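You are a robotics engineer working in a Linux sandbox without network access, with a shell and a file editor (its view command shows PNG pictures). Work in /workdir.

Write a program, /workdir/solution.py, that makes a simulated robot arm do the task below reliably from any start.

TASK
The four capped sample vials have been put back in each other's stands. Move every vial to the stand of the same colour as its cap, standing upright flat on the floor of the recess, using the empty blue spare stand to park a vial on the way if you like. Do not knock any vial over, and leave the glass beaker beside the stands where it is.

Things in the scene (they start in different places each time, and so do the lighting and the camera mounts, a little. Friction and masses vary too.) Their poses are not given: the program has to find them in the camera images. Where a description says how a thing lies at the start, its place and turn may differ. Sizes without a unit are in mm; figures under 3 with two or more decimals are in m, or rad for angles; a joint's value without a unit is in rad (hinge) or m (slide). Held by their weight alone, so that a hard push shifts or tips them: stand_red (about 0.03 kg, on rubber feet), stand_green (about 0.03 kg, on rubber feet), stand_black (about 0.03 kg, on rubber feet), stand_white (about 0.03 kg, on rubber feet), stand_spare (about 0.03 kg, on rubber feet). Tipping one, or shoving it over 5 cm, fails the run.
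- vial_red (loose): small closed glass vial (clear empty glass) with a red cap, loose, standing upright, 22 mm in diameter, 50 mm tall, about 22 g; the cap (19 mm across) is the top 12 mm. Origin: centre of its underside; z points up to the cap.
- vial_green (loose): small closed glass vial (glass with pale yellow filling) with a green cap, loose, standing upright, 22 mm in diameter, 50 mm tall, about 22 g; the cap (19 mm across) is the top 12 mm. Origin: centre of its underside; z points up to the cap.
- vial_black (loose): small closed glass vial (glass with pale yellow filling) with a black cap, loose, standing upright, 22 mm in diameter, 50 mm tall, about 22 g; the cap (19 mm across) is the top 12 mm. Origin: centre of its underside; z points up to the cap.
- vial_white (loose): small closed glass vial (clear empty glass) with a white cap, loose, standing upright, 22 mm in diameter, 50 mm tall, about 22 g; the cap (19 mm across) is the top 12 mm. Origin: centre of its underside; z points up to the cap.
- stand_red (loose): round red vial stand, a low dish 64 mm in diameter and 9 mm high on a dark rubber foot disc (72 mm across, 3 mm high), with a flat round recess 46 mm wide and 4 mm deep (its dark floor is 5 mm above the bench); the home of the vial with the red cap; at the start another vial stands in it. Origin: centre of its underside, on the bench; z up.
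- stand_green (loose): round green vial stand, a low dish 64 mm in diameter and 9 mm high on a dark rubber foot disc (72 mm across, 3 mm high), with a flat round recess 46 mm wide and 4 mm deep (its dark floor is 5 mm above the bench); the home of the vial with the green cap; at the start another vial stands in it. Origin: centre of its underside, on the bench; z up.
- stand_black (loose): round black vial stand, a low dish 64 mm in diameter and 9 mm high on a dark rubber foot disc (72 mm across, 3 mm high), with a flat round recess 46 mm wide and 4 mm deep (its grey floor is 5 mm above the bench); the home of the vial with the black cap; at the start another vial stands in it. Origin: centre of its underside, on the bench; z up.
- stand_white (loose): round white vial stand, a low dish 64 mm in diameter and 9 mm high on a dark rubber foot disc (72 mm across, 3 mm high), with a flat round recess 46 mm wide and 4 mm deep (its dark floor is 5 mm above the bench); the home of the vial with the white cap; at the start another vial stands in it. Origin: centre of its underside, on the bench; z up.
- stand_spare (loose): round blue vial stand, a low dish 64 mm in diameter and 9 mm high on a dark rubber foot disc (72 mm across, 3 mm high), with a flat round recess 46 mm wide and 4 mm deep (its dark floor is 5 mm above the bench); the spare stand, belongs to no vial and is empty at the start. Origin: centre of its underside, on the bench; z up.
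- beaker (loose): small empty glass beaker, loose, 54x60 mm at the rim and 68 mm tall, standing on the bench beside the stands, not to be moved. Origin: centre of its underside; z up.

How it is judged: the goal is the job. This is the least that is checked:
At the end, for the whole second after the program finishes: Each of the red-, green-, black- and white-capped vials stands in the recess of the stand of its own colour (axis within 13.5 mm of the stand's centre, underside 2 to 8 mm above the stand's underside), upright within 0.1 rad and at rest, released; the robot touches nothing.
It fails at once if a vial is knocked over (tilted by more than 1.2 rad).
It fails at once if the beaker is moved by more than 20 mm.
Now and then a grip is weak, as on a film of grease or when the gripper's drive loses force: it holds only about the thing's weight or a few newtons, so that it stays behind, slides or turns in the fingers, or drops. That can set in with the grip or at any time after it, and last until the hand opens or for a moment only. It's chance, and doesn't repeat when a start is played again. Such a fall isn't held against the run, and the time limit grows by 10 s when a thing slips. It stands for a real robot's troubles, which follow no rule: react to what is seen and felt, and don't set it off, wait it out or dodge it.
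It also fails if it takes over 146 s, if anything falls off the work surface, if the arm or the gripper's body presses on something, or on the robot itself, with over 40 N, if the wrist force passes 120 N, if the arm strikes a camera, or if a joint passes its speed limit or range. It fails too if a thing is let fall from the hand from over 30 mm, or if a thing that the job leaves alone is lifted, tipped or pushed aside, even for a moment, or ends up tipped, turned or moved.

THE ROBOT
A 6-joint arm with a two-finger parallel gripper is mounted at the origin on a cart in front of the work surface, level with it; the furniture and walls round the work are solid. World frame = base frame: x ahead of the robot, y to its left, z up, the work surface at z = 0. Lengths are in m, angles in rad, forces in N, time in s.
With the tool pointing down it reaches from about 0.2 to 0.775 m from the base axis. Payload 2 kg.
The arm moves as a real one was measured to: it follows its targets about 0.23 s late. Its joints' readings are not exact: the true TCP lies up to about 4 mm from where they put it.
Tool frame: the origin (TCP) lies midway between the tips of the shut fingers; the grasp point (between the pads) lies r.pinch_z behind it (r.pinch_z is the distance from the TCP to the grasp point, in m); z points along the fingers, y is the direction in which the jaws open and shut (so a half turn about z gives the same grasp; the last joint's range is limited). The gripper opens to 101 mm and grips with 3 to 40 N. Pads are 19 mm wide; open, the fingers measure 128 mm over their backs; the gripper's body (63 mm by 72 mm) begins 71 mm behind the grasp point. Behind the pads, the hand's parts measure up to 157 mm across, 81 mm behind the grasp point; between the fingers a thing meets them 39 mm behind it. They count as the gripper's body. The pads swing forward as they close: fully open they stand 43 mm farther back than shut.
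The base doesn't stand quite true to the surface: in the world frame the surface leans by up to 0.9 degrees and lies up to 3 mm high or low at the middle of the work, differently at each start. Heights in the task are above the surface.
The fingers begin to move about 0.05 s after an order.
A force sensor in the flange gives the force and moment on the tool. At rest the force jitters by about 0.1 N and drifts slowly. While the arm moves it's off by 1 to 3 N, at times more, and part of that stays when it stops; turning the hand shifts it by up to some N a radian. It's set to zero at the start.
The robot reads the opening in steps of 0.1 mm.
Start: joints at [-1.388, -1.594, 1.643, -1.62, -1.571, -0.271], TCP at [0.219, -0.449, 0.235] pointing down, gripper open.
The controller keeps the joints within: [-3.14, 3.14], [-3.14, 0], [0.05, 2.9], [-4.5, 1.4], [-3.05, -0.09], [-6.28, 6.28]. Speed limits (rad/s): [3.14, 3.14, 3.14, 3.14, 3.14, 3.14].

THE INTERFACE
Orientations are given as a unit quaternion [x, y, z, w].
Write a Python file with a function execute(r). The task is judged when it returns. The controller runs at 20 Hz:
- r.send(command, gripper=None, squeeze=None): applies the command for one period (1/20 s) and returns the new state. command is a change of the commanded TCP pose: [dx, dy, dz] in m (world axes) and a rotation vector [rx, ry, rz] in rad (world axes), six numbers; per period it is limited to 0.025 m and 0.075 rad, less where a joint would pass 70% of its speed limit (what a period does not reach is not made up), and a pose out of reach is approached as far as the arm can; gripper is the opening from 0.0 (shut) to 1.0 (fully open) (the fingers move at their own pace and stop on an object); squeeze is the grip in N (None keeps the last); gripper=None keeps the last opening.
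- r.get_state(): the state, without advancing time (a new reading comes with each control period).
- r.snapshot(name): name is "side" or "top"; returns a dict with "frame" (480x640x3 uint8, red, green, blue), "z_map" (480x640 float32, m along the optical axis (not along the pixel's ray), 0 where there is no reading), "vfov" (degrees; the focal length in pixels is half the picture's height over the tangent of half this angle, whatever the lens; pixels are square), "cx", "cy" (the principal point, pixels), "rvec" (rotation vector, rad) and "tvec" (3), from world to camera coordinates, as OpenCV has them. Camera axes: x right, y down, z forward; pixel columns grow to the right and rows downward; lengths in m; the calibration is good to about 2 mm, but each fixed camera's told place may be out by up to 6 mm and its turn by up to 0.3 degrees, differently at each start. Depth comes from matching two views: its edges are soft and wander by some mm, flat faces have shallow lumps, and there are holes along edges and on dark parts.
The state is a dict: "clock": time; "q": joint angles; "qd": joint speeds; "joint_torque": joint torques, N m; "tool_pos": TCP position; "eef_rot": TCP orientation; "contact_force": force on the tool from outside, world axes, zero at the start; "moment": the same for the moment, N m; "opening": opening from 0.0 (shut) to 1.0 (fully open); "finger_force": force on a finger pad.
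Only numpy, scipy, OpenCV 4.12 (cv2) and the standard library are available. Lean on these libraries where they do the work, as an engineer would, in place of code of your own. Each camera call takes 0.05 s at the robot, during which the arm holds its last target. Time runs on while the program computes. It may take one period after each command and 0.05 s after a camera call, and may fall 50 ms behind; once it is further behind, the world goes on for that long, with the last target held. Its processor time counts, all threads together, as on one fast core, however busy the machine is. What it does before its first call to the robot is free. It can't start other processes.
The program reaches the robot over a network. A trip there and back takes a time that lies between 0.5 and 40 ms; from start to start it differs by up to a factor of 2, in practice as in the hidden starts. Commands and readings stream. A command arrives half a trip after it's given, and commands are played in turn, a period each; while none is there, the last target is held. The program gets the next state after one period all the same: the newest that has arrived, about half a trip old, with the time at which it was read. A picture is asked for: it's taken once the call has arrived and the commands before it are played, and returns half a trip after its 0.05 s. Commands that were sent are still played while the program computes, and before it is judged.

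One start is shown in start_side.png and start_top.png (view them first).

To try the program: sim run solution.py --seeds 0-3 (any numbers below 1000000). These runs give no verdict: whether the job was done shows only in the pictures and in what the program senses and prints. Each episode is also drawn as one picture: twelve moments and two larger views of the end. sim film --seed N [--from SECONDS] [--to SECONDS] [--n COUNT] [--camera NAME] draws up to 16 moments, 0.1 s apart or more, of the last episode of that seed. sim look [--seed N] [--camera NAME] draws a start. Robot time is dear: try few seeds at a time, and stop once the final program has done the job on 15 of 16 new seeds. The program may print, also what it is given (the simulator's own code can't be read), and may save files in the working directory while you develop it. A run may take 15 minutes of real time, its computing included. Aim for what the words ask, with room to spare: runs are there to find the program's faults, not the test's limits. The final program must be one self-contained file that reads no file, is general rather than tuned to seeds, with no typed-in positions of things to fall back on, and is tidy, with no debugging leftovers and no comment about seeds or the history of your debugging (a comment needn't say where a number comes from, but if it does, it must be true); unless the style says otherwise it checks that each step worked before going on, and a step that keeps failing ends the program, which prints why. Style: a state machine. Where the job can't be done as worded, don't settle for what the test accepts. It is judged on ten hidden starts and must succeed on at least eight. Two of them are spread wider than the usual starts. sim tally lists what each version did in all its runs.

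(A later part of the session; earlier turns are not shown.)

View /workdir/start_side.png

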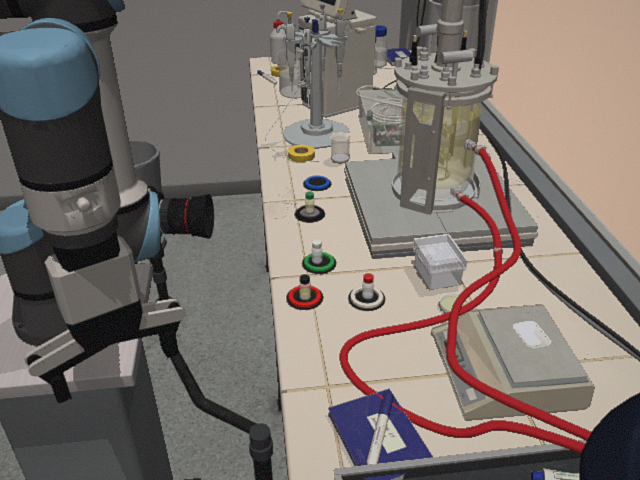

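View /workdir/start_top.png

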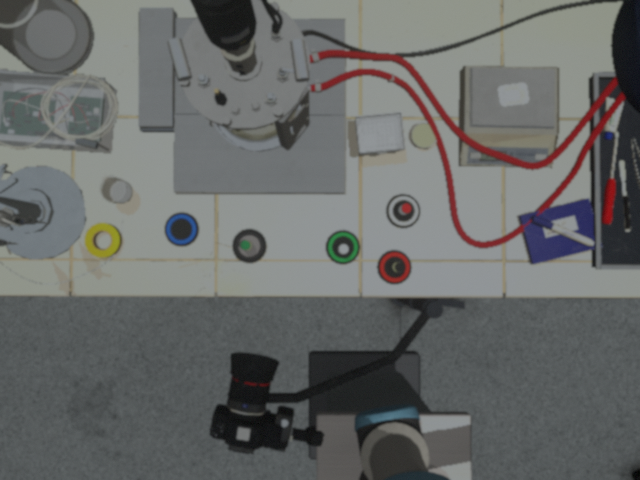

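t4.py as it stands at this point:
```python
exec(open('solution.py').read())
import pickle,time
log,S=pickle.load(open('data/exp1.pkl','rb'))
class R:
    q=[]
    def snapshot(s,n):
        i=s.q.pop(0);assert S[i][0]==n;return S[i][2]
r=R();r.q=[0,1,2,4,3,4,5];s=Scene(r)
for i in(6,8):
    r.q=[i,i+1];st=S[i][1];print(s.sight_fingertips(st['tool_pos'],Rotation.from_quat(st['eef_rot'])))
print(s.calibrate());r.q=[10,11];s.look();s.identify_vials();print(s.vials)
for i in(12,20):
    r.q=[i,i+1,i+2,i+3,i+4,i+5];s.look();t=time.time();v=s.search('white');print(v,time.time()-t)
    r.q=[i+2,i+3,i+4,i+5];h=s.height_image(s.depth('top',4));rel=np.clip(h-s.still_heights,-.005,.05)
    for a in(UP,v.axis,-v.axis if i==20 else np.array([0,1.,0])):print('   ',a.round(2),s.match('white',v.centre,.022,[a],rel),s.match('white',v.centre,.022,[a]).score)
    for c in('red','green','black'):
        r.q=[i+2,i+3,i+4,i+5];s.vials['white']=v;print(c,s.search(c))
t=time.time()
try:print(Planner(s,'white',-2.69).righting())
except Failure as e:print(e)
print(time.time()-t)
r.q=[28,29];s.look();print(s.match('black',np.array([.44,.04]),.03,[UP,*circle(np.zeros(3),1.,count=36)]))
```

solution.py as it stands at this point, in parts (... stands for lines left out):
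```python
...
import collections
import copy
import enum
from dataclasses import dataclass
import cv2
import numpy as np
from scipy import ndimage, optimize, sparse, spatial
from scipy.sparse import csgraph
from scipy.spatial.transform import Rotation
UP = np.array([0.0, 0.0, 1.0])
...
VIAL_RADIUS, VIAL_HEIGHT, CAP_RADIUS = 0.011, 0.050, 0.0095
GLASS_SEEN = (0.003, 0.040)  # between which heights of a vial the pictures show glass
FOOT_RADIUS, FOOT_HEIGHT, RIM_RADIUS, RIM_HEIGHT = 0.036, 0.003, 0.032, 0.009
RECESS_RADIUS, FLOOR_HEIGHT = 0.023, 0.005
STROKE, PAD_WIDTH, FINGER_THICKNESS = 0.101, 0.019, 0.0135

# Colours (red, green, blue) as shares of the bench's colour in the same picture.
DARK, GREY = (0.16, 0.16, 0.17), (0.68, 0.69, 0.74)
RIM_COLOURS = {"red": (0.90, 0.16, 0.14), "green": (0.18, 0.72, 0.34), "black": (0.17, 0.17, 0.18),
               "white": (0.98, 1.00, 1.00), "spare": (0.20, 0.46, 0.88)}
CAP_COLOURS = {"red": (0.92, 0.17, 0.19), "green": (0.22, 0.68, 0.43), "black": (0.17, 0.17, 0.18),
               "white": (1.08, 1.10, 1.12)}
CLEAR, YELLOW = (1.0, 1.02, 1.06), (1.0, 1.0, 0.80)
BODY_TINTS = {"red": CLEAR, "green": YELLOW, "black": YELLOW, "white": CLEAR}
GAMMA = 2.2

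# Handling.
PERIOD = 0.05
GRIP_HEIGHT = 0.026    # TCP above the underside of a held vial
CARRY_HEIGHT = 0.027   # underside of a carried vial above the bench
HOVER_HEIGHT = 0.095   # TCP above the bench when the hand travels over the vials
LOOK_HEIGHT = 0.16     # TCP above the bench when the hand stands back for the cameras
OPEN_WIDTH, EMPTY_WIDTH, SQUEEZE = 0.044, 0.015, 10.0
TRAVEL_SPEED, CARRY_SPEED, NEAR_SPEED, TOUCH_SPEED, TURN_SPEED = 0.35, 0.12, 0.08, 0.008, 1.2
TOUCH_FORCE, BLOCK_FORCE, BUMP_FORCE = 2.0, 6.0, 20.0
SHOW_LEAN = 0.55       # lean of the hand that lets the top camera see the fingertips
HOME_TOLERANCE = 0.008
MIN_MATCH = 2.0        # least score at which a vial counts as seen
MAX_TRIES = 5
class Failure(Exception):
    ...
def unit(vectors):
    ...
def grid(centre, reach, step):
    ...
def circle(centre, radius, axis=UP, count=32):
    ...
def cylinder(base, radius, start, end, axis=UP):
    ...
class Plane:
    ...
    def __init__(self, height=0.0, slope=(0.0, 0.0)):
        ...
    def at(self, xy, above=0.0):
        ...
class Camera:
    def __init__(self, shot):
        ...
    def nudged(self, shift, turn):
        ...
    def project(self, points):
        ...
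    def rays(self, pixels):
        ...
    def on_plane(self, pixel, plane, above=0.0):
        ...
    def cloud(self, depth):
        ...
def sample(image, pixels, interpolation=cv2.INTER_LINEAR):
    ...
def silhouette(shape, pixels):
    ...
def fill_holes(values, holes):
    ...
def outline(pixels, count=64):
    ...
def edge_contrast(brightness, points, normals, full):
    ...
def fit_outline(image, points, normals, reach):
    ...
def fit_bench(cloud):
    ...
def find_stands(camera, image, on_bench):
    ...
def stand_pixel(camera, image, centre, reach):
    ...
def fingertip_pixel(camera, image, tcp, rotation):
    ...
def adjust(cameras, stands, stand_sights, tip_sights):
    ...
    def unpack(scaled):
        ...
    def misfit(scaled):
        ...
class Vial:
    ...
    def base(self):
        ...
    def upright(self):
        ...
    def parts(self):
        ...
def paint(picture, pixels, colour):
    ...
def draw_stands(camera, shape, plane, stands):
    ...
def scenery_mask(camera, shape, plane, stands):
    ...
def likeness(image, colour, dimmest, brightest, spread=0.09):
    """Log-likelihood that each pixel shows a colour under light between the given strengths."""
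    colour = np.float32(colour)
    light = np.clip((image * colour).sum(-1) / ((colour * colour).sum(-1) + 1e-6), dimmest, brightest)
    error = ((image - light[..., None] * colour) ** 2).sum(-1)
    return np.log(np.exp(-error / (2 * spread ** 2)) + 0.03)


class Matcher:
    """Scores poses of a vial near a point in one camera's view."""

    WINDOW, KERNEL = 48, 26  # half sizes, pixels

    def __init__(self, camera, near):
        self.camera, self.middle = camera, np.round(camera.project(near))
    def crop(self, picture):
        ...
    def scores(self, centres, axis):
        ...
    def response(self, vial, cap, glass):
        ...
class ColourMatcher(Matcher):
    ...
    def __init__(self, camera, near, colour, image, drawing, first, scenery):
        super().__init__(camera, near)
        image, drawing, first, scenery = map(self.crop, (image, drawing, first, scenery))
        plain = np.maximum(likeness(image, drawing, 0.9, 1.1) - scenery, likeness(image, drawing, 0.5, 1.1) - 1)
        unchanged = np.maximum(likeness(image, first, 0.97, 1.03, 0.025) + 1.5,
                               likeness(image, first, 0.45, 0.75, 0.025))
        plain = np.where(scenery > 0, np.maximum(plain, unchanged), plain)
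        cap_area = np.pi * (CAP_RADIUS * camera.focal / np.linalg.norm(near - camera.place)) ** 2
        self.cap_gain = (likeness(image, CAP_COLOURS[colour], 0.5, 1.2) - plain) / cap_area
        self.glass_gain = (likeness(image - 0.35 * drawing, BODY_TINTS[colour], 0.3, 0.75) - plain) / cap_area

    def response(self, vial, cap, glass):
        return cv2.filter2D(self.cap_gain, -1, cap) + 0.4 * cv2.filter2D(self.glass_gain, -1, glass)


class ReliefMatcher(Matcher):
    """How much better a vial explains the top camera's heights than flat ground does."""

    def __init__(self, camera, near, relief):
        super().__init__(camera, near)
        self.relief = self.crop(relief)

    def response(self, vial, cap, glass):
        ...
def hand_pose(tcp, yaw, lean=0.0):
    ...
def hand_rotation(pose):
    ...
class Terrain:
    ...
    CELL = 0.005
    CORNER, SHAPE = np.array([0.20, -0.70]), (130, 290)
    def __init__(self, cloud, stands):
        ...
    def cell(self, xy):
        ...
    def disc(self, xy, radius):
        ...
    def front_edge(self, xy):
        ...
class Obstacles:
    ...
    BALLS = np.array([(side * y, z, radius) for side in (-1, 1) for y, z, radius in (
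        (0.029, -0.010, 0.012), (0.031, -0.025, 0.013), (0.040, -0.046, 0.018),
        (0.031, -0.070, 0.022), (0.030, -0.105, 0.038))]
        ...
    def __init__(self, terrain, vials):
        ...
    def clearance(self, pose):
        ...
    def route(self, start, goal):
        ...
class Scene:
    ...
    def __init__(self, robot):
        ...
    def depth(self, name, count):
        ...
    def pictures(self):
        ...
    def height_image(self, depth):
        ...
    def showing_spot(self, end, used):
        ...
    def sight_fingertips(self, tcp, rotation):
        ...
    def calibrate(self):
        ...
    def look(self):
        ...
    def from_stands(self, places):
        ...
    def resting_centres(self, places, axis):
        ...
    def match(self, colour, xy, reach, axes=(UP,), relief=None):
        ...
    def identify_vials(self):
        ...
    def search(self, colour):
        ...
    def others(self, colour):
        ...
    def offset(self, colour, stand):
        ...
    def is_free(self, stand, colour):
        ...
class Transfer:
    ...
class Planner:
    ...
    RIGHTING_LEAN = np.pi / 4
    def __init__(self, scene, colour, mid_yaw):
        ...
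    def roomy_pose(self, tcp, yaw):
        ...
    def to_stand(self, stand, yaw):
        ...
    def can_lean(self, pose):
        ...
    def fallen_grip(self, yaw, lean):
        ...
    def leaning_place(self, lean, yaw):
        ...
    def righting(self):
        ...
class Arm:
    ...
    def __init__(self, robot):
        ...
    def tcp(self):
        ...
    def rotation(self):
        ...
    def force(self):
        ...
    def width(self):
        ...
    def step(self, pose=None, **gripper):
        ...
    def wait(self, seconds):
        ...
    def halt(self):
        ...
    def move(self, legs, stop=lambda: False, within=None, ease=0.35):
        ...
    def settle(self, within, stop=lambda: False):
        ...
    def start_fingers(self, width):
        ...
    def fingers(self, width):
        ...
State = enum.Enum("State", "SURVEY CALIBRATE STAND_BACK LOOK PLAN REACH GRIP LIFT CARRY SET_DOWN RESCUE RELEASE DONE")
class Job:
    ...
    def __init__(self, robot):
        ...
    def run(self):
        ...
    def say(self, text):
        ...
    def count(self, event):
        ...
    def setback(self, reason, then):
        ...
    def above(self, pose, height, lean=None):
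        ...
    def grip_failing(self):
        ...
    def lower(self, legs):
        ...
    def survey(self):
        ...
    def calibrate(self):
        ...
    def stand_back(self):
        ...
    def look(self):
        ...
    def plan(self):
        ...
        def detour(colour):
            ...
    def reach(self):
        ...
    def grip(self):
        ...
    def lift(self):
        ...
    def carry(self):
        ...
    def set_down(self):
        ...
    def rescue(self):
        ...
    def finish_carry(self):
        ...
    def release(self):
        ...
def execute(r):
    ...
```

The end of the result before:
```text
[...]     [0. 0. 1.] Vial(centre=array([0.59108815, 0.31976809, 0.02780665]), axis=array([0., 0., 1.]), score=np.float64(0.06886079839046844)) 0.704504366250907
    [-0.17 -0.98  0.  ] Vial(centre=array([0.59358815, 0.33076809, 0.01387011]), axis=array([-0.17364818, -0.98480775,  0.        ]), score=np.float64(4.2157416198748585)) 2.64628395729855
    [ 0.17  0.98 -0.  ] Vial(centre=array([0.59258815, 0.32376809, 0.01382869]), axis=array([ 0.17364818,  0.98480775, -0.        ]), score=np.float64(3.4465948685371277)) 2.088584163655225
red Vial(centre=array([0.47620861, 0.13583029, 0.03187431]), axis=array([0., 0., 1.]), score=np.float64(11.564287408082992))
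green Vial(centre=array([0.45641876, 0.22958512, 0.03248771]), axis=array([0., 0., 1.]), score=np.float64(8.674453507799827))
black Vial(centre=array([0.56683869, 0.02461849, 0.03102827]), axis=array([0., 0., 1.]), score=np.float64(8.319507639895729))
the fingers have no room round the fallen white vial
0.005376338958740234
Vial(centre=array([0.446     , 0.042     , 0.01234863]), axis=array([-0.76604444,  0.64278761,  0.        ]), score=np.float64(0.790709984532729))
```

```bash
cd /workdir; cat > t5.py <<'E'
exec(open('t4.py').read().split("for i in(12,20)")[0].replace("print(s.vials)",""))
np.set_printoptions(linewidth=250,precision=2,suppress=True)
rows=[]
for i,c,xy in((12,'white',(.5,.34)),(20,'white',(.593,.33)),(28,'black',(.446,.042))):
    r.q=[i,i+1];s.look();row=[]
    for n,cam in s.cameras.items():
        m=ColourMatcher(cam,s.plane.at(xy,.015),c,s.images[n],s.drawings[n],s.first[n],s.scenery[n]);sl=np.s_[24:73,24:73]
        im=m.crop(s.images[n])[sl]
        row+=[np.uint8(np.clip(im[...,::-1]*190,0,255))]+[cv2.applyColorMap(np.uint8(np.clip(g[sl]*70*30+128,0,255)),cv2.COLORMAP_TURBO) for g in(m.cap_gain,m.glass_gain)]
        if i==20: print(n,(im[23,8:42] if n=='top' else im[10:38,24]).T)
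    rows.append(cv2.resize(np.hstack(row),None,fx=6,fy=6,interpolation=0))
cv2.imwrite('a.png',np.vstack(rows))
E
python3 t5.py
```

View /workdir/a.png

```text
True
True
True
top [[1.04 1.06 1.05 1.03 1.01 1.03 1.04 1.05 1.03 0.95 0.89 0.9  0.92 0.95 0.97 0.99 0.99 1.   1.02 1.05 1.04 1.04 1.03 1.03 1.02 1.   0.96 0.88 0.73 0.63 0.61 0.71 0.89 1.02]
 [1.03 1.06 1.05 1.03 1.03 1.05 1.05 1.06 1.03 0.96 0.91 0.92 0.94 0.98 0.99 1.01 1.02 1.02 1.04 1.07 1.07 1.07 1.06 1.05 1.04 1.03 0.99 0.9  0.75 0.63 0.61 0.72 0.9  1.03]
 [1.02 1.06 1.06 1.03 1.03 1.06 1.07 1.07 1.04 0.98 0.93 0.94 0.97 1.   1.02 1.05 1.04 1.05 1.08 1.11 1.1  1.1  1.1  1.09 1.08 1.06 1.02 0.93 0.76 0.64 0.6  0.7  0.89 1.02]]
side [[0.64 0.99 1.03 1.04 1.03 1.05 0.97 1.11 1.12 0.82 0.82 0.83 0.9  1.02 1.06 1.04 0.97 0.86 0.81 0.77 0.78 0.77 0.77 0.71 0.55 0.54 0.98 1.04]
 [0.63 0.98 1.02 1.03 1.03 1.04 0.97 1.12 1.13 0.83 0.84 0.86 0.92 1.04 1.08 1.08 1.   0.87 0.83 0.81 0.8  0.79 0.79 0.72 0.55 0.54 0.98 1.03]
 [0.64 0.99 1.03 1.04 1.03 1.04 0.98 1.12 1.13 0.84 0.87 0.89 0.94 1.08 1.12 1.11 1.03 0.9  0.85 0.83 0.82 0.82 0.82 0.73 0.56 0.55 0.97 1.03]]
```

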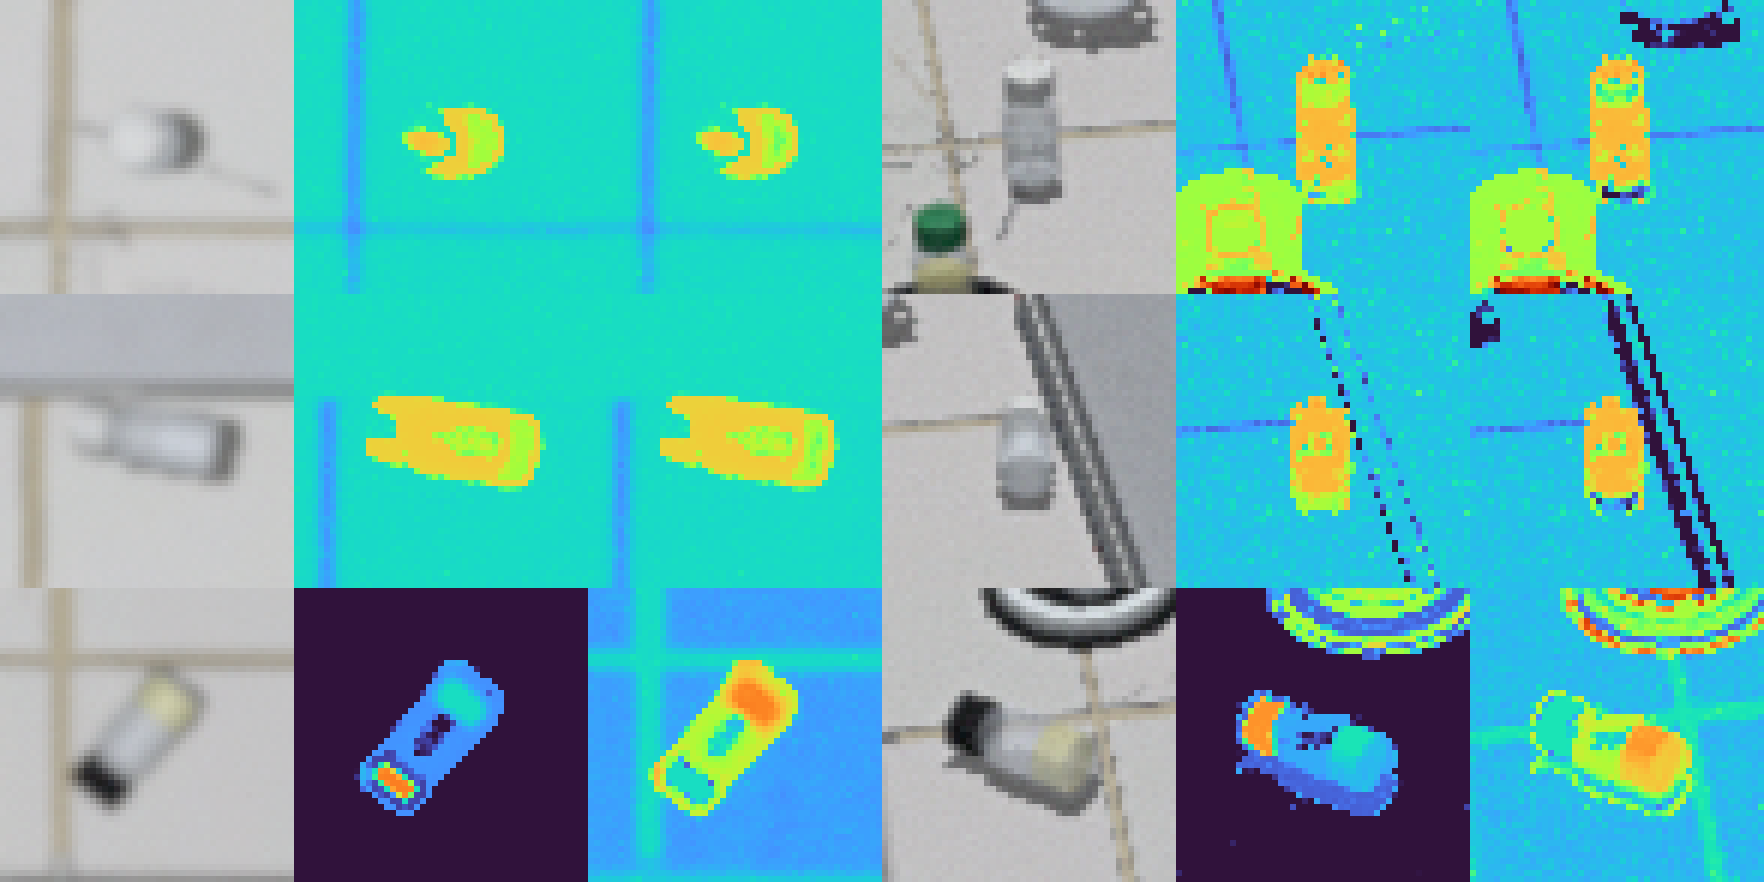

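```bash
cd /workdir; python3 - <<'E'
s=open('part1.py').read()
a=s.index("        plain = np.maximum(likeness(image, drawing, 0.9");b=s.index("class ReliefMatcher")
s=s[:a]+'''        plain = np.maximum(likeness(image, drawing, 0.9, 1.1) - scenery, likeness(image, drawing, 0.5, 1.1) - 1)
        unchanged = np.maximum(close_likeness(image, first, 0.97, 1.03), close_likeness(image, first, 0.45, 0.75))
        plain = np.where(scenery > 0, np.maximum(plain, unchanged), plain)
        blurred_edge = ((np.float32(CAP_COLOURS[colour]) ** GAMMA + drawing ** GAMMA) / 2) ** (1 / GAMMA)
        cap = np.maximum(likeness(image, CAP_COLOURS[colour], 0.5, 1.2), likeness(image, blurred_edge, 0.5, 1.0) - 1.2)
        glass = likeness(image - 0.35 * drawing, BODY_TINTS[colour], 0.3, 0.75)
        weights = (1.0, 0.4)
        if colour == "white":  # On the pale bench only a faint blue tells the glass from this cap.
            cap = np.where(scenery > 0, close_likeness(image, CAP_COLOURS[colour], 0.5, 1.2), cap)
            glass = np.where(scenery > 0, close_likeness(image, CLEAR, 0.7, 1.15), glass)
            weights = (0.5, 0.5)
        cap_area = np.pi * (CAP_RADIUS * camera.focal / np.linalg.norm(near - camera.place)) ** 2
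        self.gains = [(part - plain) * weight / cap_area for part, weight in zip((cap, glass), weights)]

    def response(self, vial, cap, glass):
        return cv2.filter2D(self.gains[0], -1, cap) + cv2.filter2D(self.gains[1], -1, glass)


'''+s[b:]
s=s.replace('''class Matcher:''','''def close_likeness(image, colour, dimmest, brightest):
    """The likeness to a colour that is known almost to the picture's noise."""
    return likeness(image, colour, dimmest, brightest, 0.02) + 1.5


class Matcher:''')
s=s.replace('"white": (1.08, 1.10, 1.12)','"white": (1.10, 1.11, 1.11)').replace("(1.0, 1.02, 1.06), (1.0","(1.0, 1.025, 1.07), (1.0")
open('part1.py','w').write(s)
E
cat part1.py part2.py > solution.py; python3 t4.py; sed -i 's/(m.cap_gain,m.glass_gain)/m.gains/' t5.py
```

```text
True
True
True
{'red': Vial(centre=array([0.47670861, 0.13533029, 0.03187034]), axis=array([0., 0., 1.]), score=np.float64(8.158523843201614)), 'green': Vial(centre=array([0.45641876, 0.22908512, 0.03248462]), axis=array([0., 0., 1.]), score=np.float64(6.759024057206254)), 'black': Vial(centre=array([0.56683869, 0.02361849, 0.0310221 ]), axis=array([0., 0., 1.]), score=np.float64(6.283180815963244)), 'white': Vial(centre=array([ 0.59470511, -0.10918483,  0.03015352]), axis=array([0., 0., 1.]), score=np.float64(7.035808642077637))}
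Vial(centre=array([0.50179677, 0.33946494, 0.02808566]), axis=array([0., 0., 1.]), score=np.float64(6.938738703873174)) 0.6020901203155518
    [0. 0. 1.] Vial(centre=array([0.50179677, 0.33946494, 0.02808566]), axis=array([0., 0., 1.]), score=np.float64(6.946247100936669)) 3.4082334997931145
    [0. 0. 1.] Vial(centre=array([0.50179677, 0.33946494, 0.02808566]), axis=array([0., 0., 1.]), score=np.float64(6.946247100936669)) 3.4082334997931145
    [0. 1. 0.] Vial(centre=array([0.50179677, 0.33946494, 0.01408566]), axis=array([0., 1., 0.]), score=np.float64(1.7403185576923867)) -0.49776528172411705
red Vial(centre=array([0.47620861, 0.13533029, 0.03187123]), axis=array([0., 0., 1.]), score=np.float64(11.853239813524594))
green Vial(centre=array([0.45641876, 0.22958512, 0.03248771]), axis=array([0., 0., 1.]), score=np.float64(10.110286603677498))
black Vial(centre=array([0.56683869, 0.02511849, 0.03103135]), axis=array([0., 0., 1.]), score=np.float64(9.074493157112185))
Vial(centre=array([0.59358815, 0.32976809, 0.01386394]), axis=array([0.17364818, 0.98480775, 0.        ]), score=np.float64(7.087533646381634)) 0.5463109016418457
    [0. 0. 1.] Vial(centre=array([0.59158815, 0.32126809, 0.02781502]), axis=array([0., 0., 1.]), score=np.float64(3.121667638122317)) 3.267314987769708
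    [0.17 0.98 0.  ] Vial(centre=array([0.59358815, 0.32976809, 0.01386394]), axis=array([0.17364818, 0.98480775, 0.        ]), score=np.float64(7.104930116524855)) 5.510436488976637
    [-0.17 -0.98 -0.  ] Vial(centre=array([0.59258815, 0.32276809, 0.01382252]), axis=array([-0.17364818, -0.98480775, -0.        ]), score=np.float64(6.29998461252677)) 4.988876624397687
red Vial(centre=array([0.47620861, 0.13533029, 0.03187123]), axis=array([0., 0., 1.]), score=np.float64(11.856589836811935))
green Vial(centre=array([0.45641876, 0.22958512, 0.03248771]), axis=array([0., 0., 1.]), score=np.float64(9.719506934185672))
black Vial(centre=array([0.56683869, 0.02461849, 0.03102827]), axis=array([0., 0., 1.]), score=np.float64(8.904116156605546))
the fingers have no room round the fallen white vial
0.004457712173461914
Vial(centre=array([0.447     , 0.043     , 0.01235304]), axis=array([-0.76604444,  0.64278761,  0.        ]), score=np.float64(1.3413950046017127))
```

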